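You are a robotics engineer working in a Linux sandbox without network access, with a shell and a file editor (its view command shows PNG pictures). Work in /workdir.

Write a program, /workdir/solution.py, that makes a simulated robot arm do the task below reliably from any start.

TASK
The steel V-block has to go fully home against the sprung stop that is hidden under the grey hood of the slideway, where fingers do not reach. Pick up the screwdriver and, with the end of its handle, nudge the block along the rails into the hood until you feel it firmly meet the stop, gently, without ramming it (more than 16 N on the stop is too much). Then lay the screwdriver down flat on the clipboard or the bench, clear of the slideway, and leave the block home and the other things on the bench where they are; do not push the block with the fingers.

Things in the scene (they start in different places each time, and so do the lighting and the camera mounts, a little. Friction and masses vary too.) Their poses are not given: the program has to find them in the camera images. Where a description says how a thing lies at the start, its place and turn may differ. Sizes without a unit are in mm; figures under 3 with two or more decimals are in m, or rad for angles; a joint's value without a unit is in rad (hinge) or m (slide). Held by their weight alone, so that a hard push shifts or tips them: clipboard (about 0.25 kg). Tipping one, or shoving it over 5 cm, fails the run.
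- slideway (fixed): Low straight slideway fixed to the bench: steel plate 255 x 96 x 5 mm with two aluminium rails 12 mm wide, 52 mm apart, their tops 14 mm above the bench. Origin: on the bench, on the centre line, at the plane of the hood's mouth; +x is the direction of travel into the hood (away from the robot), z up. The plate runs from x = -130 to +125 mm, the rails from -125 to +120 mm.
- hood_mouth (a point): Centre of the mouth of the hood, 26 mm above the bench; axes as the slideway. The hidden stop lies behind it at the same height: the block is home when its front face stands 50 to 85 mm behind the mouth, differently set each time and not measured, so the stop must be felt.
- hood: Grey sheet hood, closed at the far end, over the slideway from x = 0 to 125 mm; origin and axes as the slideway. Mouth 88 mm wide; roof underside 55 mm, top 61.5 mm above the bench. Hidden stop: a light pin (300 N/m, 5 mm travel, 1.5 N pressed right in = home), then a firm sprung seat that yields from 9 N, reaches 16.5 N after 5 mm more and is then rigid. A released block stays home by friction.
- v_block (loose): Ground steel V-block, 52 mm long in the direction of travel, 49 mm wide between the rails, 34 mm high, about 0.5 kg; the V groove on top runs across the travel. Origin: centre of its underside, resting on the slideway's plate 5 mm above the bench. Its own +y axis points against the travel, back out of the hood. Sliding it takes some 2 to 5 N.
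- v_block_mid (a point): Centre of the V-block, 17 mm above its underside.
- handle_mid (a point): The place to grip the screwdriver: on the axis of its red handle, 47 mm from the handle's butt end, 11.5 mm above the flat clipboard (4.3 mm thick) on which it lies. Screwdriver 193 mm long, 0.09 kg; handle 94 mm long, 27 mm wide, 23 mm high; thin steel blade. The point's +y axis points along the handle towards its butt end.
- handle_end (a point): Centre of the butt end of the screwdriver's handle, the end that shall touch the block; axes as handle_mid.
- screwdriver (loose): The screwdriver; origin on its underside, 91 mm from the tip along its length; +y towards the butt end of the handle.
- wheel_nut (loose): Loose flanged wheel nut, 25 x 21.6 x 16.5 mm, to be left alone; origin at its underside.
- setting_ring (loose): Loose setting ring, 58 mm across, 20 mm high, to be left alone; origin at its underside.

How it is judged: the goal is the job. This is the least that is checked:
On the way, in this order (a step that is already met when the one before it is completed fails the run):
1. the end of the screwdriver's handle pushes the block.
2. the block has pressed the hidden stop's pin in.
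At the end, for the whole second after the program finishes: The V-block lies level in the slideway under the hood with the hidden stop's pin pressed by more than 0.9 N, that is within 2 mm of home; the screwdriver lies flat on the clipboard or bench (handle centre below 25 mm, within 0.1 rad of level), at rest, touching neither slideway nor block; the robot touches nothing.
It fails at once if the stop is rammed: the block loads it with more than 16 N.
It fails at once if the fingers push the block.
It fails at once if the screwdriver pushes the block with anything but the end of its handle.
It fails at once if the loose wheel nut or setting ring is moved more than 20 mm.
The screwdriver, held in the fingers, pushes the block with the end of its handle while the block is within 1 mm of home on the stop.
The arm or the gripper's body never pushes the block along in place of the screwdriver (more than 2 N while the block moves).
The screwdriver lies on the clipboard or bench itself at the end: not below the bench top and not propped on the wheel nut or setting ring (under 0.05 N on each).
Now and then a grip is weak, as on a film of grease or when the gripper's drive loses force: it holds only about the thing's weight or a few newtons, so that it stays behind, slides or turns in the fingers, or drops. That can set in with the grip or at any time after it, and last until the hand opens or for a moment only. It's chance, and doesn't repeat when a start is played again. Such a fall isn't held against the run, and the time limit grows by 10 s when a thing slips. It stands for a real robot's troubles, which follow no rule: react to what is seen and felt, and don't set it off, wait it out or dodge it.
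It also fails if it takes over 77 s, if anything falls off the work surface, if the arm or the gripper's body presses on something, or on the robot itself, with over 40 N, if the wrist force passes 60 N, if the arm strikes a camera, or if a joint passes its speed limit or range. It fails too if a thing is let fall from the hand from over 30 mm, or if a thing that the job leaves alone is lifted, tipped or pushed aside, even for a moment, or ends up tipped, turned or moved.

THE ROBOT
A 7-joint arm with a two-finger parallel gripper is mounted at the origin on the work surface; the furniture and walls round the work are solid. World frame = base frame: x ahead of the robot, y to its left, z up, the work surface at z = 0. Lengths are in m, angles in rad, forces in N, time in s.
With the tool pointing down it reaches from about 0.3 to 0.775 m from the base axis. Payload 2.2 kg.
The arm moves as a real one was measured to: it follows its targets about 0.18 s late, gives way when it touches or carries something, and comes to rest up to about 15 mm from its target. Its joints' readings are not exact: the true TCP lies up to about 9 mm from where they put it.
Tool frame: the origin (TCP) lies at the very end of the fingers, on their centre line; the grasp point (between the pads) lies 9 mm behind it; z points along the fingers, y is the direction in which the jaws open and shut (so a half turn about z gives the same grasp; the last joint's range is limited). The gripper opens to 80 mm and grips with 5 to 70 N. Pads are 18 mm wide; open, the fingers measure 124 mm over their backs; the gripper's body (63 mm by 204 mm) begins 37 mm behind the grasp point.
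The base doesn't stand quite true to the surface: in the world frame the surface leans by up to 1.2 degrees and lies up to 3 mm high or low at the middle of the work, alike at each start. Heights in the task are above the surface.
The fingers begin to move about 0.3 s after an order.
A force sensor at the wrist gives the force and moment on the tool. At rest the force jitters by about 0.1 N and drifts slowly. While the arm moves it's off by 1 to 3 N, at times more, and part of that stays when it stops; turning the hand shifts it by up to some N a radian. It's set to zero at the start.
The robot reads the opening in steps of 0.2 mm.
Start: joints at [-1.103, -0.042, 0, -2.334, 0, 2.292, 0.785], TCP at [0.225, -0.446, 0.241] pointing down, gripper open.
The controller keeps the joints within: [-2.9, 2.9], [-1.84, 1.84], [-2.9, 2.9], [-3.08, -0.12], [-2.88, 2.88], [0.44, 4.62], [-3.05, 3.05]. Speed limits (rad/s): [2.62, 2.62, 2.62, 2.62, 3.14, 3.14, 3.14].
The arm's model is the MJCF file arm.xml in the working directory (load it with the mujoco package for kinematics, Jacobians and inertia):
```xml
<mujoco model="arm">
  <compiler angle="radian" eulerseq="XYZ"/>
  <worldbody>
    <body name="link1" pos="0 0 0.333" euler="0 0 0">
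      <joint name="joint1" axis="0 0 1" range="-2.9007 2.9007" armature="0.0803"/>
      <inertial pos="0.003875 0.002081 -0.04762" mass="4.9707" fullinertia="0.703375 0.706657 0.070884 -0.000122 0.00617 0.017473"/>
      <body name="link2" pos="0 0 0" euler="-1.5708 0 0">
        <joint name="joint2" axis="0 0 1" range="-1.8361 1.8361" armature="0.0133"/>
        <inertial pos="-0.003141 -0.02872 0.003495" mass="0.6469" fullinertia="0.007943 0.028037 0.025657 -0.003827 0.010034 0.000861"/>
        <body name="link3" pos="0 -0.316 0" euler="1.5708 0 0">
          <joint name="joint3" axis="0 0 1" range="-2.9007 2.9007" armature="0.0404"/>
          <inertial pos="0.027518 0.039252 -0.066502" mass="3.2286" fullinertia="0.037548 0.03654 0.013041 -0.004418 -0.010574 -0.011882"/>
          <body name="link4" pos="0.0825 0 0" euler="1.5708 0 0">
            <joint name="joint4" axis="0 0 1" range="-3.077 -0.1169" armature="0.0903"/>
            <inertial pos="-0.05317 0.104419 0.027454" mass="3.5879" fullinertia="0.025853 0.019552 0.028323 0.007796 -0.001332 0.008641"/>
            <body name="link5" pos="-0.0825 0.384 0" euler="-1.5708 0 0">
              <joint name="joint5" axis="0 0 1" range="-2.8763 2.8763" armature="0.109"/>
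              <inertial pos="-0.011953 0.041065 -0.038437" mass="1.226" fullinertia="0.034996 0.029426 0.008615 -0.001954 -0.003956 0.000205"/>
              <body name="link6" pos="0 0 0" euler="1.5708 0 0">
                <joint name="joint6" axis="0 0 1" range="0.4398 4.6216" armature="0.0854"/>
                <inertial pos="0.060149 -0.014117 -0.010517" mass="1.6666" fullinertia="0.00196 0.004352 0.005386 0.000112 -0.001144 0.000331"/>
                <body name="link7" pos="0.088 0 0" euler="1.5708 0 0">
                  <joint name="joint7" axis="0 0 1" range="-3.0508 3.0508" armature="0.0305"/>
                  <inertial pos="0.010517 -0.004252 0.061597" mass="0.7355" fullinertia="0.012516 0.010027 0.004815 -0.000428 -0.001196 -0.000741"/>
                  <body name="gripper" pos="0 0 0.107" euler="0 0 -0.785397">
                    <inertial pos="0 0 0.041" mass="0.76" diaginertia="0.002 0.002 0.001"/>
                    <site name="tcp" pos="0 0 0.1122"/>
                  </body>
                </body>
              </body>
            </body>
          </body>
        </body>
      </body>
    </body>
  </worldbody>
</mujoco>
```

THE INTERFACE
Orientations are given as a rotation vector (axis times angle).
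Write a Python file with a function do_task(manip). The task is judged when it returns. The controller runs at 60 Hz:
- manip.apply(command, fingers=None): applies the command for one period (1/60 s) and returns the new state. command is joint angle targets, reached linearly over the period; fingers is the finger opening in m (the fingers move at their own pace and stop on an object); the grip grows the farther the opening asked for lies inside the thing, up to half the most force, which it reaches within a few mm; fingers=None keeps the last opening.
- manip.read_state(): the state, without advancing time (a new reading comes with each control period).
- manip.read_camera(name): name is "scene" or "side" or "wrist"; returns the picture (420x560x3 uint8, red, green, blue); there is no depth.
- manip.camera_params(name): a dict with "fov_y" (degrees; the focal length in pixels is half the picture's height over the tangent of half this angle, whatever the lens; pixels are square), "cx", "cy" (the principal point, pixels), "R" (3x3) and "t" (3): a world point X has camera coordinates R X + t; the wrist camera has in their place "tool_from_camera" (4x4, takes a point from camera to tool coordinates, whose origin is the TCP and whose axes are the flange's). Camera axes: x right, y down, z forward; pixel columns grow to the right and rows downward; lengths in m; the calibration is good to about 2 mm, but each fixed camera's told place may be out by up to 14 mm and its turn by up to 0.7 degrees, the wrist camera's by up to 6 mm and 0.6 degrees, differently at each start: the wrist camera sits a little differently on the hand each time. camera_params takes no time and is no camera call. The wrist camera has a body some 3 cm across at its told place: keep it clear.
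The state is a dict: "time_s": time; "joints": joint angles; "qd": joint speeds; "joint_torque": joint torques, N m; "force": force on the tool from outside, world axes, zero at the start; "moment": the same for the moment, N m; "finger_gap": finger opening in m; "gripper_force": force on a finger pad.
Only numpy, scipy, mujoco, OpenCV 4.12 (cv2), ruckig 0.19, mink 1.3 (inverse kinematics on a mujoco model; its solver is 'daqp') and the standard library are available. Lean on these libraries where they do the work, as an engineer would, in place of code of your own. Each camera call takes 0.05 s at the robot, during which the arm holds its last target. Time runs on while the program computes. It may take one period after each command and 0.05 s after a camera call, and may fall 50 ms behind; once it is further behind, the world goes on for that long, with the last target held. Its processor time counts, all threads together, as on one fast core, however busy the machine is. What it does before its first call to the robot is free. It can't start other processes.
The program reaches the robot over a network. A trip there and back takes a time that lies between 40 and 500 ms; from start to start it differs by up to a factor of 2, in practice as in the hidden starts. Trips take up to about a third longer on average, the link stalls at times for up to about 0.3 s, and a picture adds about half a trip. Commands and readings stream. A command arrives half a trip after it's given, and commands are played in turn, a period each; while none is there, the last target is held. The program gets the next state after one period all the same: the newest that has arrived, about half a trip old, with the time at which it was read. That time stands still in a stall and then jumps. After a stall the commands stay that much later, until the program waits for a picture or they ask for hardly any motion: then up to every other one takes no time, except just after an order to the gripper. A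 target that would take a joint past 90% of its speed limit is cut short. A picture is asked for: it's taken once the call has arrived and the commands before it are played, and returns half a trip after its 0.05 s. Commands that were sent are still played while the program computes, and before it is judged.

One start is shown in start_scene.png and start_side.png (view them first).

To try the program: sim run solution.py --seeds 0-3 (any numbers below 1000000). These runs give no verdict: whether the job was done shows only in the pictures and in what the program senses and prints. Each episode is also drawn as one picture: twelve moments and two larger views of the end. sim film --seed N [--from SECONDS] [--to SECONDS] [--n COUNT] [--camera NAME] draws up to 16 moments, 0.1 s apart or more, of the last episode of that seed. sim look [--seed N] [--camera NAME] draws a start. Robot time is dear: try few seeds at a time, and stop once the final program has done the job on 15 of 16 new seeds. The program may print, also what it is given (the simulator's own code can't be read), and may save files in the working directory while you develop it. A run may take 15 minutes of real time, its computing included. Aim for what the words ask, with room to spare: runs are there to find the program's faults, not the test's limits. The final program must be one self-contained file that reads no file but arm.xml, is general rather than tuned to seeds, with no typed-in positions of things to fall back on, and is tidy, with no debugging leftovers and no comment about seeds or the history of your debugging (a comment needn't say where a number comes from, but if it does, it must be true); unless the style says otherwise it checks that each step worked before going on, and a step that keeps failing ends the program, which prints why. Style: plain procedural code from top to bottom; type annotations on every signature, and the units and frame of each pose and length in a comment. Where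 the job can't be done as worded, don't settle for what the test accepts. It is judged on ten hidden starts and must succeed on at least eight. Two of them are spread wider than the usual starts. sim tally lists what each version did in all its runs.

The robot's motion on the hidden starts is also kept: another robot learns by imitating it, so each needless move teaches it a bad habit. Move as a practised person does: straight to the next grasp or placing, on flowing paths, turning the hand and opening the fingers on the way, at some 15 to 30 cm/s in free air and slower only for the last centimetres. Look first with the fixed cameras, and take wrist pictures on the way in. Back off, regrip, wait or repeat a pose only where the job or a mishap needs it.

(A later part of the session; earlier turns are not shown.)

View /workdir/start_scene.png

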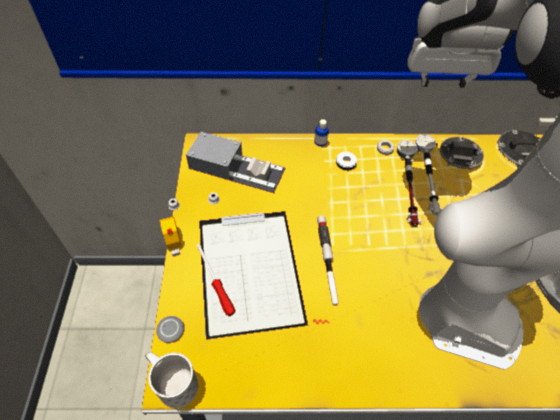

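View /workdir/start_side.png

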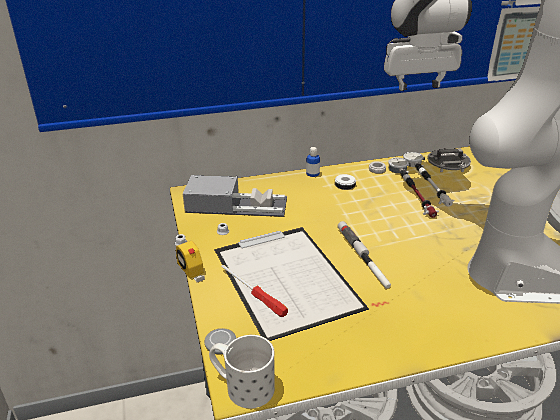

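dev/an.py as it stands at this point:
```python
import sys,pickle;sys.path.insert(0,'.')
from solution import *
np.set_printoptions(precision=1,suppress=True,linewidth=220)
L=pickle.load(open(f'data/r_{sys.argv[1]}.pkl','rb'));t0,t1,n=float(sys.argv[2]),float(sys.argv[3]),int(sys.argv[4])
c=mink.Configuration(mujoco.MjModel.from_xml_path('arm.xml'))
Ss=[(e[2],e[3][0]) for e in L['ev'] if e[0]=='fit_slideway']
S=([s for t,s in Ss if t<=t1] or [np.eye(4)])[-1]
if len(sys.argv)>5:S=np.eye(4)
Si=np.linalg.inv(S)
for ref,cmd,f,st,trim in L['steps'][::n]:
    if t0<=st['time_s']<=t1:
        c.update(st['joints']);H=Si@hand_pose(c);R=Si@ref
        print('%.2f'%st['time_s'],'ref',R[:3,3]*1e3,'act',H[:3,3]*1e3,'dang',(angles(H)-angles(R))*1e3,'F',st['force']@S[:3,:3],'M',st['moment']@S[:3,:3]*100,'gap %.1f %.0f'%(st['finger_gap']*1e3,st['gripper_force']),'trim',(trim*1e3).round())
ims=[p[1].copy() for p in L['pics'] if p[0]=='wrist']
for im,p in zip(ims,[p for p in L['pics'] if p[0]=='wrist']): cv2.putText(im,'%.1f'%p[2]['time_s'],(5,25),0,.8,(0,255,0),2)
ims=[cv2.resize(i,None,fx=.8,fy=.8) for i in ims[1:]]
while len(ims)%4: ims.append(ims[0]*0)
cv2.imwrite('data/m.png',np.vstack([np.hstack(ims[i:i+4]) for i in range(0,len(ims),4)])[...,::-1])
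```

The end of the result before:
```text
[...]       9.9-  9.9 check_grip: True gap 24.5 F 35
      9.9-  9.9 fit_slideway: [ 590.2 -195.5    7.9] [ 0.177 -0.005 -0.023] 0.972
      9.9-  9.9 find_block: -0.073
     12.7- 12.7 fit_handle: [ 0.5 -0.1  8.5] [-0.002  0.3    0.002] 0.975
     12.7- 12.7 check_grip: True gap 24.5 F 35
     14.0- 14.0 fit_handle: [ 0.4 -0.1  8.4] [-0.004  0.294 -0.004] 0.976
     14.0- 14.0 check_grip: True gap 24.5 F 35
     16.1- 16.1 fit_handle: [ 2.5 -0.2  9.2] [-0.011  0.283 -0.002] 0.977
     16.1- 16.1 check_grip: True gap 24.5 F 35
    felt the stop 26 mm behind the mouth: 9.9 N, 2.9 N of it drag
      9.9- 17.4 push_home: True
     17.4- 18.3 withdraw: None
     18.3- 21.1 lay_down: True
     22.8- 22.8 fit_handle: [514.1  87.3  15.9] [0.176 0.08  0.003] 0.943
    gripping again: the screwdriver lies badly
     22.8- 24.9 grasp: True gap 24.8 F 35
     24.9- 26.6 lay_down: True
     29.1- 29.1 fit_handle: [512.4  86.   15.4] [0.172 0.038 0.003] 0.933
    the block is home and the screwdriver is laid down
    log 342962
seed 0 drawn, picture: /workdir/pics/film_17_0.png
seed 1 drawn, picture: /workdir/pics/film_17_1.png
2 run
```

```bash
cd /workdir; python dev/an.py 873641 10 15.2 8|cut -c1-175; python dev/an.py 873641 33.5 37.5 8 w|cut -c1-175; cp data/m.png data/m2.png; python dev/an.py 342962 14 23 9 | cut -c1-175
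```

View /workdir/data/m.png

```text
10.41 ref [-156.8    7.1   76.1] act [-156.8    8.3   74.9] dang [ 0.3 -0.6  1.5] F [-1.8 -0.1 -1.1] M [18.3 35.7  1. ] gap 24.8 35 trim [-4.  3.  5.  4.  3.  4. -7.]
10.53 ref [-153.     4.8   68.2] act [-156.8    8.3   74.8] dang [ 3.9  1.2 -7.4] F [-1.7 -0.2 -1. ] M [19.  34.7  1.5] gap 24.8 35 trim [-3.  1.  4.  3.  2.  3. -7.]
10.67 ref [-148.4    2.1   56. ] act [-155.8    7.5   72.3] dang [  5.2   3.5 -16.2] F [-1.5 -0.8  0.5] M [19.6 36.7  1.8] gap 24.8 35 trim [-2.  1.  3.  3.  2.  2. -6.]
10.79 ref [-144.7    0.5   43.3] act [-153.1    5.9   64.1] dang [  4.3   6.4 -18.2] F [-3.7 -0.9 -0.4] M [16.9 35.5  1.8] gap 24.8 35 trim [-1.  1.  2.  3.  1.  2. -5.]
10.93 ref [-141.    -0.3   30.5] act [-149.5    4.2   51.7] dang [  4.3   9.5 -20.7] F [-1.6 -1.4 -1.4] M [12.8 35.2  1.1] gap 24.8 35 trim [-1.  1.  2.  2.  1.  1. -4.]
11.07 ref [-136.3   -0.3   21.3] act [-146.     3.1   38.3] dang [  5.3  14.6 -30. ] F [-1.5 -0.2 -1.9] M [10.5 36.2  1.4] gap 24.8 35 trim [-1.  1.  1.  2.  1.  1. -3.]
11.19 ref [-132.6   -0.2   20.5] act [-142.9    2.8   27.3] dang [  2.1  14.4 -24.9] F [-2.3  0.9 -2.1] M [10.3 39.5  1.7] gap 24.8 35 trim [-1.  1.  1.  3.  1.  1. -4.]
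11.33 ref [-128.6   -0.2   20.5] act [-137.9    2.1   19.6] dang [-3.4  4.4 -6.6] F [-2.2 -0.3 -2. ] M [ 7.2 37.8  2. ] gap 24.8 35 trim [-4.  1.  3.  4.  1.  0. -6.]
11.47 ref [-124.6   -0.2   20.5] act [-132.6    1.5   19.6] dang [-1.   0.1  1.1] F [-1.4 -0.2 -2.4] M [ 6.9 36.   4.7] gap 24.8 35 trim [-5.  0.  3.  5.  1. -1. -8.]
11.61 ref [-120.6   -0.2   20.5] act [-128.4    0.3   20.6] dang [-12.   -2.5   5.9] F [-2.4 -0.6 -1.1] M [ 2.6 41.4  0.5] gap 24.8 35 trim [-4. -0.  2.  5. -0. -1. -8.]
11.73 ref [-116.6   -0.2   20.5] act [-125.1    0.4   20.9] dang [-9.2 -0.8  6.5] F [-5.4 -0.9 -0.1] M [ -0.1 118.8   2.7] gap 24.8 35 trim [-2.  0.  0.  5. -2. -1. -9.]
11.88 ref [-112.6   -0.2   20.5] act [-125.2   -0.1   20.6] dang [-0.4  7.6  3.9] F [-7.3  0.   0.3] M [ 15.1 130.4   8.6] gap 24.8 35 trim [ -2.   0.   1.   4.  -3.   1. -10.
12.01 ref [-108.6   -0.2   20.5] act [-124.    -0.8   21. ] dang [ 5.2 12.2  0.8] F [-7.5 -0.5  0.1] M [  7.1 139.3   7.5] gap 24.8 35 trim [ -4.   0.   3.   3.  -1.   5. -11.
12.12 ref [-104.6   -0.2   20.5] act [-121.5   -1.4   21.3] dang [ 7.6 13.1 -1.4] F [-6.8 -0.9  0.2] M [  2.  136.6   5.6] gap 24.8 35 trim [ -7.   0.   6.   0.   2.  10. -13.
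12.28 ref [-100.6   -0.2   20.5] act [-116.8   -1.3   21.2] dang [ 8.3 10.8 -2.9] F [-7.   0.2  0.2] M [  4.  135.9   5.9] gap 24.8 35 trim [-10.   1.   9.  -2.   6.  14. -15.
12.40 ref [-96.6  -0.2  20.5] act [-113.   -1.   21.] dang [ 7.9  8.4 -3.4] F [-7.7  0.2  0.2] M [  5.1 137.8   5.9] gap 24.8 35 trim [-12.   1.  12.  -4.   8.  17. -16.]
12.53 ref [-92.6  -0.2  20.5] act [-109.5   -0.7   20.8] dang [ 6.8  6.3 -3.5] F [-7.1  0.4  0.6] M [  6.8 138.3   5.6] gap 24.8 35 trim [-14.   1.  14.  -5.  11.  19. -16.]
12.67 ref [-88.6  -0.2  20.5] act [-105.5   -0.5   20.7] dang [ 5.2  4.3 -3.1] F [-7.9 -0.4  0.5] M [  4.9 138.2   5.7] gap 24.8 35 trim [-15.   1.  15.  -5.  13.  20. -17.]
12.81 ref [-84.6  -0.2  20.5] act [-101.3   -0.2   20.6] dang [ 3.5  2.5 -2.1] F [-7.2 -0.   0.6] M [  5.1 137.6   5.7] gap 24.8 35 trim [-16.   1.  16.  -6.  15.  20. -18.]
13.17 ref [-80.6  -0.2  20.5] act [-91.    0.3  20.5] dang [ 0.6 -0.3 -0. ] F [-7.  -0.3  1. ] M [  5.9 135.4   3.9] gap 24.8 35 trim [-16.   1.  16.  -6.  15.  20. -18.]
13.28 ref [-76.6  -0.2  20.5] act [-89.8   0.3  20.3] dang [ 0.4 -0.5  0.1] F [-7.4  0.   0.6] M [  9.3 138.9   7.3] gap 24.8 35 trim [-15.   1.  15.  -6.  16.  20. -18.]
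13.42 ref [-72.6  -0.2  20.5] act [-88.6   0.2  20.4] dang [0.  0.3 0.8] F [-7.4  0.2  0.9] M [ 11.1 142.8   8. ] gap 24.8 35 trim [-14.   1.  14.  -5.  16.  20. -18.]
13.53 ref [-68.6  -0.2  20.5] act [-86.1   0.2  20.5] dang [-0.2  0.6  1.4] F [-7.2  0.6  0.1] M [  8.1 140.    7.7] gap 24.8 35 trim [-14.   0.  14.  -6.  16.  20. -18.]
13.69 ref [-64.6  -0.2  20.5] act [-81.1   0.3  20.6] dang [-0.6  0.1  1.5] F [-6.9 -0.   0.5] M [  4.3 138.    5.8] gap 24.8 35 trim [-13.   0.  13.  -6.  16.  20. -18.]
13.82 ref [-60.6  -0.2  20.5] act [-77.1   0.4  20.5] dang [-1.  -0.3  1.6] F [-7.7 -0.6  0.4] M [  4.3 138.    4.1] gap 24.8 35 trim [-13.   0.  13.  -6.  15.  20. -17.]
13.96 ref [-56.6  -0.2  20.5] act [-72.7   0.5  20.5] dang [-1.2 -0.5  1.7] F [-8.1 -0.1  1.3] M [  5.3 138.    6.6] gap 24.8 35 trim [-13.   1.  12.  -5.  14.  20. -17.]
14.31 ref [-55.7  -0.2  20.5] act [-63.5   0.3  20.5] dang [-0.4  0.2  1.1] F [-6.9 -0.   0.9] M [  6.7 135.2   6.1] gap 24.8 35 trim [-12.   1.  12.  -4.  13.  19. -15.]
14.46 ref [-63.6   0.   21.1] act [-62.3   0.2  20.3] dang [-0.5  0.1  0.4] F [-6.2  0.4  0.9] M [ 22.8 117.1  11.8] gap 24.8 35 trim [-10.   3.  12.   0.  12.  18. -13.]
14.59 ref [-74.1   0.2  28.3] act [-62.5  -0.   20.3] dang [-0.8  0.  -0.3] F [-3.   0.9 -0.4] M [24.  64.8 10.1] gap 24.8 35 trim [ -8.   4.  10.   3.  10.  15. -11.]
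14.72 ref [-78.4   0.2  40.9] act [-64.9  -2.2  21.4] dang [-5.1 -8.7 -4.4] F [-1.5 -0.7 -1.7] M [ 5.2 37.9  0.8] gap 24.8 35 trim [-7.  4.  8.  3.  8. 12. -9.]
14.85 ref [-79.9   0.2  53.9] act [-70.5  -4.1  27.9] dang [ -4.9 -14.9  -6.6] F [-2.4  0.1 -2.5] M [ 3.8 46.2  0.7] gap 24.8 35 trim [-5.  2.  7.  1.  6.  9. -7.]
14.98 ref [-79.4  -0.3  71.4] act [-73.6  -4.8  40.7] dang [ -4.1 -16.5  -7.2] F [-2.3  0.2 -2.1] M [ 5.1 44.3  0.9] gap 24.8 35 trim [-4.  0.  5. -0.  5.  6. -6.]
15.12 ref [-76.4   5.7  98.2] act [-74.8  -4.3  55.5] dang [ -3.3 -14.2  -4.7] F [-1.4  0.3 -1.4] M [ 7.2 42.9  2. ] gap 24.8 35 trim [-3. -1.  4. -1.  4.  4. -4.]
33.52 ref [516.2 101.7  27.1] act [538.5  82.4  89.8] dang [4.7 8.  1.1] F [-3.  -0.6  0.8] M [-8.2 38.1  0.8] gap 24.8 35 trim [ 1. -1.  0. -2.  0.  2.  1.]
33.65 ref [515.1 101.8  19.4] act [522.4  99.5  64.2] dang [-2.5  7.3  7.3] F [ 0.3 -0.2 -0.2] M [-1.9 43.7  3.9] gap 24.8 35 trim [ 2.  2. -1. -2. -0.  4.  2.]
33.77 ref [515.  101.8  15.7] act [513.9 104.   40.1] dang [-6.6  6.4  7.6] F [-0.3 -1.2 -1.7] M [-11.   45.4   2.1] gap 24.8 35 trim [ 4. 11. -4. -0. -1. 13.  1.]
33.92 ref [515.  101.8  11.7] act [509.5 102.3  22. ] dang [-6.1  6.2  4.3] F [-1.  -1.  -0.9] M [-17.4  43.5   0.2] gap 24.8 35 trim [ 6. 18. -6.  4. -2. 18. -1.]
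34.05 ref [515.  101.8   9. ] act [509.1 101.4  15.3] dang [-4.6  6.2  2.1] F [-1.2 -1.  -0.9] M [-15.8  38.7   1.1] gap 24.8 35 trim [ 6. 21. -7.  8. -1. 18. -3.]
34.16 ref [515.  101.8   6.4] act [510.2 101.7  12.1] dang [-3.4  5.4  0.8] F [-1.4 -1.2 -0.4] M [-15.   35.7   1.3] gap 24.8 35 trim [ 6. 23. -7. 12. -0. 18. -6.]
34.31 ref [515.  101.8   5.9] act [510.8 101.8   9.7] dang [-1.7  2.2 -1.6] F [-7.  -1.9  7.4] M [-14.3 112.5   9.7] gap 24.8 35 trim [ 5. 25. -6. 15.  1. 17. -8.]
34.39 ref [515.  101.8   9.4] act [511.  101.9   9.7] dang [-0.7  1.3 -2.6] F [-8.2 -2.4  8.5] M [-19.6 131.1  10.2] gap 24.8 35 trim [  3.  26.  -4.  19.   2.  16. -11.]
34.58 ref [515.  101.8   9.7] act [511.3 101.9   9.7] dang [ 1.7 -0.6 -4.5] F [-8.4 -2.7  9.7] M [-19.7 134.3   8.4] gap 24.8 35 trim [  1.  28.  -3.  22.   4.  14. -13.]
34.72 ref [515.  101.8   9.7] act [511.6 102.    9.8] dang [ 3.  -1.9 -5.3] F [-5.3 -1.9  5.3] M [-18.   89.4   6.4] gap 24.8 35 trim [ -2.  31.  -1.  26.   6.  12. -16.]
34.86 ref [515.  101.8   9.7] act [511.6 101.7   9.7] dang [ 2.5 -1.8 -5.2] F [-1.3 -0.1  0.1] M [-11.6  33.9   1.1] gap 27.5 0 trim [ -4.  32.   1.  29.   8.   9. -18.]
34.98 ref [515.  101.8   9.7] act [512.  100.1   9.7] dang [-0.7 -1.9 -5.3] F [-1.6 -1.2 -0.3] M [-13.1  36.1   1.3] gap 38.1 0 trim [ -6.  33.   4.  33.  11.   6. -21.]
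35.10 ref [514.6 101.7  12.9] act [512.3  98.3   9.7] dang [-3.7 -0.1 -6.3] F [-0.9 -1.1 -0.1] M [-14.2  36.8   0.7] gap 50.3 0 trim [ -8.  35.   6.  36.  13.   3. -23.]
35.24 ref [512.9 101.3  26.1] act [512.5  97.5   9.8] dang [-3.6  6.5 -9.5] F [-1.4 -1.  -0. ] M [-12.8  37.5   1.1] gap 53.9 0 trim [ -8.  34.   7.  37.  14.   0. -24.]
35.38 ref [508.6  99.7  49.5] act [512.8  97.7  10. ] dang [ -2.4  17.1 -12.7] F [-1.2 -0.7 -0.2] M [-14.8  38.    0.5] gap 54.1 0 trim [ -6.  27.   6.  30.  12.  -0. -20.]
35.52 ref [501.5  96.6  76.6] act [514.2  99.1  11.9] dang [-5.2 25.1 -8. ] F [-1.8 -1.  -0.7] M [-15.3  42.9   0.5] gap 54.1 0 trim [ -5.  21.   5.  23.   9.  -0. -15.]
35.65 ref [494.7  93.3  95.9] act [518.5 101.   22.5] dang [-5.9 21.9  2.9] F [-1.  -0.4 -1.7] M [-15.5  39.    0.4] gap 54.1 0 trim [ -4.  16.   4.  17.   7.  -0. -12.]
35.78 ref [491.   91.3 104.9] act [522.  101.6  46.1] dang [-7.5  9.  12.4] F [ 1.   0.6 -2.2] M [-14.5  34.8   0.9] gap 54.1 0 trim [-3. 11.  3. 13.  5. -1. -9.]
35.92 ref [490.5  91.1 106.1] act [518.2  99.4  74.5] dang [-6.6 -2.7 14.4] F [-1.3 -0.7  1.1] M [-17.1  35.4   0.6] gap 54.1 0 trim [-6. -3.  6.  2.  6. -4. -8.]
36.06 ref [490.5  91.1 106.1] act [509.1  95.5  95.7] dang [-4.  -5.8 10.9] F [-1.1 -0.2  1.8] M [-17.6  40.5  -0.1] gap 54.1 0 trim [-12. -26.  12. -19.   7.  -7.  -8.]
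36.18 ref [490.5  91.1 106.1] act [501.5  93.1 103.2] dang [-2.1 -3.9  7.3] F [-2.3 -0.9  0.1] M [-18.1  43.5  -0.5] gap 54.1 0 trim [-13. -39.  13. -32.   7.  -7.  -7.]
36.32 ref [490.5  91.1 106.1] act [495.7  91.9 104.5] dang [-0.4 -0.3  5.3] F [-0.9 -1.5 -0.4] M [-17.4  40.9   0.2] gap 54.1 0 trim [-12. -45.  13. -40.   6.  -6.  -5.]
36.45 ref [490.5  91.1 106.1] act [490.5  90.6 106.3] dang [1.5 1.9 2.2] F [-1.5 -1.2 -0.7] M [-16.4  40.7  -1. ] gap 54.1 0 trim [ -9. -48.  11. -43.   5.  -5.  -4.]
36.58 ref [490.5  91.1 106.1] act [485.8  89.2 109. ] dang [ 3.7  2.4 -2.2] F [-1.2 -0.5 -0.1] M [-16.4  41.5   0.5] gap 54.1 0 trim [ -6. -45.   8. -41.   4.  -3.  -2.]
36.71 ref [490.5  91.1 106.1] act [482.3  88.3 110.5] dang [ 5.5  3.3 -5.3] F [-1.4 -0.9 -0.6] M [-15.5  42.2   0.6] gap 54.1 0 trim [ -3. -39.   5. -35.   4.  -2.  -1.]
36.85 ref [490.5  91.1 106.1] act [480.   87.6 111.3] dang [ 6.4  4.3 -7.1] F [-1.6 -1.   0.1] M [-15.6  42.2   0.7] gap 54.1 0 trim [  0. -30.   2. -27.   3.  -1.   1.]
36.98 ref [490.5  91.1 106.1] act [479.5  87.5 111.4] dang [ 6.6  4.7 -7.3] F [-1.2 -0.6 -0.2] M [-15.1  41.8  -0.5] gap 54.1 0 trim [  4. -19.  -1. -17.   2.   1.   3.]
14.09 ref [-46.9  -0.4  21.6] act [-56.8  -2.5  21.2] dang [28.4  4.1 -6.2] F [-3.4 -1.1 -0.8] M [-25.8 119.8 -21.1] gap 24.5 35 trim [-25.  -9.  22. -12. -43.  17. -21.]
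14.24 ref [-44.5  -0.4  21.6] act [-55.8  -2.3  20.9] dang [21.6  3.1 -4. ] F [-3.1 -0.3 -0.8] M [ -8.2 110.7 -11.7] gap 24.5 35 trim [-22.  -9.  21. -14. -39.  18. -16.]
14.38 ref [-42.   -0.4  21.6] act [-54.7  -1.5  20.8] dang [10.1  2.2 -0.8] F [-4.2 -1.4 -0.7] M [-29.8 126.4 -22.9] gap 24.5 35 trim [-19. -11.  20. -15. -35.  19. -13.]
14.54 ref [-39.6  -0.4  21.6] act [-52.6  -1.2  21.3] dang [ 5.9  1.  -0.6] F [-4.1 -1.4 -1. ] M [-37.7 129.3 -26.8] gap 24.5 35 trim [-17. -11.  18. -16. -31.  20. -13.]
14.68 ref [-37.2  -0.4  21.6] act [-50.5  -1.2  21.8] dang [ 8.9  1.2 -2.9] F [-4.2 -2.  -1. ] M [-43.8 131.  -29.3] gap 24.5 35 trim [-15. -12.  17. -17. -28.  20. -14.]
14.83 ref [-34.8  -0.4  21.6] act [-48.3  -1.4  22.2] dang [14.   2.1 -5.9] F [-4.2 -2.1 -0.9] M [-45.5 132.4 -31.3] gap 24.5 35 trim [-13. -12.  17. -17. -23.  20. -14.]
14.98 ref [-32.4  -0.4  21.6] act [-46.2  -1.5  22.3] dang [17.2  3.  -7.6] F [-4.4 -2.4 -0.6] M [-48.6 133.9 -34. ] gap 24.5 35 trim [-13. -12.  17. -17. -17.  21. -15.]
15.13 ref [-30.   -0.4  21.6] act [-44.   -1.5  22.2] dang [17.8  3.4 -8.1] F [-4.6 -2.6 -0.8] M [-51.5 135.4 -34.1] gap 24.5 35 trim [-12. -12.  18. -18. -10.  21. -15.]
15.29 ref [-27.5  -0.4  21.6] act [-41.7  -1.4  22.1] dang [16.6  3.5 -7.9] F [-4.8 -2.2 -1.1] M [-52.9 136.6 -35.9] gap 24.5 35 trim [-12. -11.  19. -18.  -3.  21. -16.]
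15.44 ref [-25.1  -0.4  21.6] act [-39.4  -1.3  21.9] dang [14.7  3.5 -7.2] F [-4.7 -2.7 -0.3] M [-53.5 136.1 -34.7] gap 24.5 35 trim [-12. -11.  20. -19.   3.  22. -17.]
15.53 ref [-22.7  -0.4  21.6] act [-38.   -1.2  21.9] dang [13.3  3.4 -6.7] F [-4.8 -2.3 -0.8] M [-55.1 138.  -35.2] gap 24.5 35 trim [-12. -11.  21. -19.   9.  22. -18.]
15.72 ref [-20.3  -0.4  21.6] act [-35.1  -1.1  21.8] dang [10.4  3.1 -5.7] F [-4.7 -2.6 -1. ] M [-55.3 137.4 -35.2] gap 24.5 35 trim [-11. -12.  21. -20.  16.  22. -20.]
16.12 ref [-17.9  -0.3  21.4] act [-29.3  -0.1  21.2] dang [ 1.   5.2 -7.4] F [-4.1 -1.2 -1.5] M [-21.4 118.  -18.3] gap 24.5 35 trim [-11. -12.  21. -20.  21.  23. -23.]
16.29 ref [-15.4  -0.2  21.2] act [-27.6   0.5  20.7] dang [ -4.6   8.8 -15.6] F [-3.5 -1.  -0.8] M [-30.9 121.7 -18.1] gap 24.5 35 trim [ -9. -12.  20. -20.  22.  23. -25.]
16.43 ref [-13.   -0.1  20.9] act [-26.5   1.1  20.4] dang [ -6.6   9.1 -19.2] F [-4.2 -1.6 -1. ] M [-39.7 133.5 -24.3] gap 24.5 35 trim [-12. -12.  21. -19.  22.  22. -29.]
16.57 ref [-10.5   0.   20.7] act [-25.3   1.1  20.3] dang [ -2.8   9.6 -20.7] F [-4.8 -1.2 -1.3] M [-34.9 137.9 -19.8] gap 24.5 35 trim [-15. -11.  23. -18.  19.  20. -30.]
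16.74 ref [-8.1  0.1 20.5] act [-23.4   1.1  19.9] dang [ -0.2   8.3 -13. ] F [-4.8 -0.6 -1. ] M [-34.1 149.  -14.4] gap 24.5 35 trim [-19. -11.  26. -17.  16.  20. -30.]
16.88 ref [-5.7  0.1 20.5] act [-21.8   1.1  19.5] dang [-1.   4.4  1.8] F [-6.3 -1.3 -0.7] M [-38.2 180.5 -13.8] gap 24.5 35 trim [-21. -11.  28. -18.  12.  21. -29.]
17.04 ref [-3.5  0.1 20.5] act [-21.8   0.9  18.9] dang [-0.   6.1  8. ] F [-7.6 -0.6 -0.8] M [-23.4 196.2  -5.3] gap 24.5 35 trim [-22. -12.  28. -19.  10.  23. -26.]
17.18 ref [-1.5  0.1 20.5] act [-21.7   1.   18.5] dang [-6.2  8.  11.7] F [-8.8  0.1 -0.5] M [-17.7 221.8   0.7] gap 24.5 35 trim [-21. -14.  28. -21.   7.  28. -24.]
17.34 ref [ 0.1  0.1 20.5] act [-21.6   1.3  18.4] dang [-9.6  9.2 12.4] F [-10.6  -0.6  -0.4] M [-25.5 252.6  -1.8] gap 24.5 35 trim [-21. -15.  27. -24.   4.  33. -24.]
17.48 ref [-2.1  0.1 20.4] act [-21.6   1.   18.3] dang [-2.4 10.5  7.1] F [-11.2  -0.5   0.2] M [-26.4 266.3  -4.1] gap 24.5 35 trim [-13.  -8.  23.  -9.  -1.  29. -17.]
17.64 ref [-14.7   0.1  19.9] act [-21.5   0.7  18.3] dang [ 7.7  9.7 -1.4] F [-11.7  -0.3   0.2] M [-21.3 273.4  -3.2] gap 24.5 35 trim [-5. -1. 20.  7. -3. 24. -9.]
17.77 ref [-29.7   0.3  20.6] act [-21.7   0.5  18.3] dang [10.1  6.7 -5.4] F [-9.5  1.  -0.2] M [  9.1 231.    9.2] gap 24.5 35 trim [-2.  2. 16. 12. -2. 19. -6.]
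17.93 ref [-44.2   0.8  24.2] act [-22.    0.8  19.4] dang [ 12.2  -8.8 -11.2] F [-1.   1.  -2.1] M [-2.5 88.6  0.1] gap 24.5 35 trim [-1.  2. 13. 10. -1. 15. -4.]
18.07 ref [-55.4   1.1  33.8] act [-23.7   1.7  22.1] dang [ 12.9 -23.4 -13.3] F [ 1.8  1.5 -0.3] M [ 5.1 38.2  1.6] gap 24.5 35 trim [-2. -0. 11.  6.  0. 11. -4.]
18.23 ref [-60.2   1.3  47.9] act [-34.    1.4  27.5] dang [ 10.4 -25.2 -10.9] F [ 0.2  1.3 -0.7] M [ 6.4 47.7  1.4] gap 24.5 35 trim [-4. -4.  9.  1.  1.  7. -5.]
18.39 ref [-59.6   0.6  63.9] act [-45.8  -0.5  38.4] dang [  8.5 -23.4 -12.5] F [ 1.1  0.3 -1.4] M [ 2.1 49.1  1. ] gap 24.5 35 trim [-4. -8.  7. -4.  2.  3. -4.]
18.53 ref [-57.3   4.2  92.6] act [-52.1  -0.7  51.1] dang [  6.1 -16.1  -7.4] F [-0.9  0.9  0.1] M [ 3.9 49.4  2.4] gap 24.5 35 trim [-4. -8.  5. -5.  1.  0. -3.]
18.68 ref [-46.9  31.8 116.7] act [-54.1  -1.7  70.4] dang [-10.7 -15.1   3.4] F [-0.2 -0.9 -1.2] M [ 0.3 49.4  1.2] gap 24.5 35 trim [-3. -7.  4. -4.  1. -0. -2.]
18.84 ref [-35.3  69.8 124. ] act [-49.2   7.2 102.6] dang [-13.6 -13.8  10.1] F [-1.  -0.9  0.8] M [-27.9  51.1  -7.1] gap 24.5 35 trim [-2. -6.  3. -3.  1. -1. -2.]
18.99 ref [-26.2 109.  125.7] act [-34.7  46.2 122.7] dang [10.7 -4.9  8.1] F [-0.4  1.8 -0.3] M [-0.4 35.   1.3] gap 24.5 35 trim [-1. -5.  2. -3.  0. -0. -1.]
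19.13 ref [-19.8 148.6 123.8] act [-24.8  89.5 125.7] dang [16.5  8.9  9.1] F [-0.3 -0.8 -1.5] M [ 9.6 38.   3.1] gap 24.5 35 trim [-0. -3.  1. -2.  0. -0. -0.]
19.29 ref [-15.9 188.4 117.6] act [-18.2 131.1 123.6] dang [14.7 13.1  2.9] F [ 1.   0.5 -1.9] M [ 3.9 39.1  2.8] gap 24.5 35 trim [ 0. -3.  1. -2.  0. -0. -0.]
19.44 ref [-14.6 227.  105.6] act [-14.5 169.1 119.3] dang [12.1 16.3 -2.7] F [ 1.1 -0.2 -0.2] M [ 1.8 38.9  0.8] gap 24.5 35 trim [ 0. -2.  0. -1.  0.  0.  0.]
19.58 ref [-15.7 261.6  84.8] act [-13.8 205.9 113.5] dang [ 9.  19.1 -6.1] F [ 0.1  0.1 -0.6] M [ 5.7 41.7  1.2] gap 24.5 35 trim [ 1. -1.  0. -1.  0.  0.  0.]
19.73 ref [-18.7 284.2  55.1] act [-15.  243.6 100.2] dang [ 5.3 17.9 -4.7] F [0.1 0.2 0.1] M [ 6.3 39.8  2. ] gap 24.5 35 trim [ 1. -1. -0. -1. -0.  1.  1.]
19.88 ref [-21.6 291.2  31. ] act [-18.8 275.2  76.6] dang [ 1.1 13.3  1.4] F [1.1 1.6 0.5] M [13.4 41.2  3.7] gap 24.5 35 trim [ 1. -0. -0. -1. -0.  1.  1.]
20.02 ref [-23.3 292.2  19.1] act [-24.1 290.8  49.9] dang [-4.5 10.6  5.5] F [-0.4  2.1 -1.9] M [15.5 47.9  4.3] gap 24.5 35 trim [ 2.  2. -1.  0. -0.  3.  1.]
20.19 ref [-23.5 292.4  14.8] act [-29.2 293.6  23.2] dang [-6.5 10.   3.6] F [-0.4  1.8 -0.8] M [ 2.6 52.   1.8] gap 24.5 35 trim [ 2.  9. -2.  5.  0.  7. -2.]
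20.34 ref [-23.6 292.5  10.3] act [-28.6 292.5  14.1] dang [-6.7  8.   1.5] F [ 0.3  0.6 -1. ] M [ 1.7 46.7  2.3] gap 24.5 35 trim [ 2. 11. -2.  9.  1.  8. -5.]
20.48 ref [-23.6 292.5   7.2] act [-26.5 292.5  10.3] dang [-6.   6.   0.6] F [ 0.4  0.7 -1.2] M [ 2.3 45.7  1.3] gap 24.5 35 trim [ 1. 11. -2. 11.  3.  8. -8.]
20.64 ref [-23.6 292.5   8.6] act [-25.3 292.7   9.6] dang [-5.4  1.1  0.2] F [-3.4  0.6  4.5] M [ 3.5 85.1  1.6] gap 24.5 35 trim [  0.  13.  -1.  13.   4.   8. -11.]
20.78 ref [-23.6 292.5   9.8] act [-24.9 292.7   9.7] dang [-5.4 -1.2  0.2] F [-2.2  0.3  2.6] M [ 2.3 71.1  2.5] gap 24.5 35 trim [ -1.  13.   1.  15.   5.   7. -14.]
20.93 ref [-23.6 292.5   9.8] act [-24.3 292.8  10. ] dang [-5.3 -2.3  0.2] F [-0.1  0.6 -0.4] M [ 4.3 50.7  2. ] gap 24.5 35 trim [ -3.  14.   2.  16.   6.   6. -17.]
21.09 ref [-23.6 292.5   9.8] act [-24.3 292.8  10. ] dang [-5.3 -2.3  0.2] F [0.3 0.6 0.1] M [ 2.2 42.1  1.1] gap 34.7 0 trim [ -4.  15.   3.  17.   7.   5. -21.]
21.24 ref [-23.7 292.4  11.4] act [-24.4 292.8  10. ] dang [-5.1 -2.6  0.2] F [0.3 0.5 0.2] M [ 1.7 42.9  0.3] gap 49.5 0 trim [ -5.  15.   4.  18.   8.   3. -24.]
21.38 ref [-25.2 292.1  23.9] act [-24.3 292.8  10. ] dang [-3.8 -5.4 -0.2] F [0.2 0.6 0. ] M [ 3.4 43.2  0.8] gap 53.9 0 trim [ -6.  14.   5.  19.   9.   2. -26.]
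21.53 ref [-29.6 291.4  49.5] act [-23.3 292.7  12. ] dang [ -1.1 -13.2  -1. ] F [-0.8  1.2 -0.4] M [ 3.5 46.4  1.4] gap 54.1 0 trim [ -5.  11.   4.  15.   7.   1. -21.]
21.69 ref [-37.9 290.7  79.9] act [-19.2 292.1  26.2] dang [ -0.5 -21.1  -1.5] F [1.  1.1 0.2] M [ 5.4 43.4  3.4] gap 54.1 0 trim [ -4.   8.   3.  11.   6.   0. -16.]
21.82 ref [-45.2 290.2  99.6] act [-19.  289.7  50.6] dang [-15.4 -21.9   1.8] F [0.9 0.4 1.6] M [ 3.3 38.3  1.8] gap 54.1 0 trim [ -3.   5.   2.   8.   4.  -0. -12.]
21.99 ref [-48.1 290.1 106.7] act [-26.6 287.3  84. ] dang [-32.  -11.7   7.4] F [-0.3  0.1  1.5] M [ 2.2 36.7  1.6] gap 54.1 0 trim [ -2.  -0.   2.   3.   3.  -2. -10.]
22.13 ref [-48.2 290.1 106.9] act [-35.9 286.6 100.8] dang [-38.8  -2.1   9.8] F [1.  1.  0.4] M [ 2.5 38.2  2.1] gap 54.1 0 trim [ -2. -13.   3. -10.  -1.  -4. -14.]
22.28 ref [-48.2 290.1 106.9] act [-43.  286.8 105.7] dang [-40.4   3.   10.4] F [0.7 0.6 0.9] M [ 2.5 37.3  1.4] gap 54.1 0 trim [ -1. -19.   3. -18.  -5.  -2. -20.]
22.44 ref [-48.2 290.1 106.9] act [-48.4 287.9 105.7] dang [-38.4   7.3  10.5] F [0.9 0.5 0.3] M [ 2.1 40.2  1.9] gap 54.1 0 trim [  1. -22.   3. -21.  -9.   0. -27.]
22.83 ref [-48.2 290.1 106.8] act [-53.4 290.7 108.3] dang [-33.3   7.   11.4] F [0.5 0.8 0.3] M [ 3.1 38.1  2. ] gap 54.1 0 trim [  2. -20.   2. -20. -13.   3. -33.]
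22.98 ref [-46.  290.2 100.2] act [-53.6 290.9 108.4] dang [-33.1  -5.   11.5] F [0.6 0.7 0.1] M [ 2.1 38.6  2. ] gap 54.1 0 trim [  3. -16.   0. -16. -17.   5. -39.]
```

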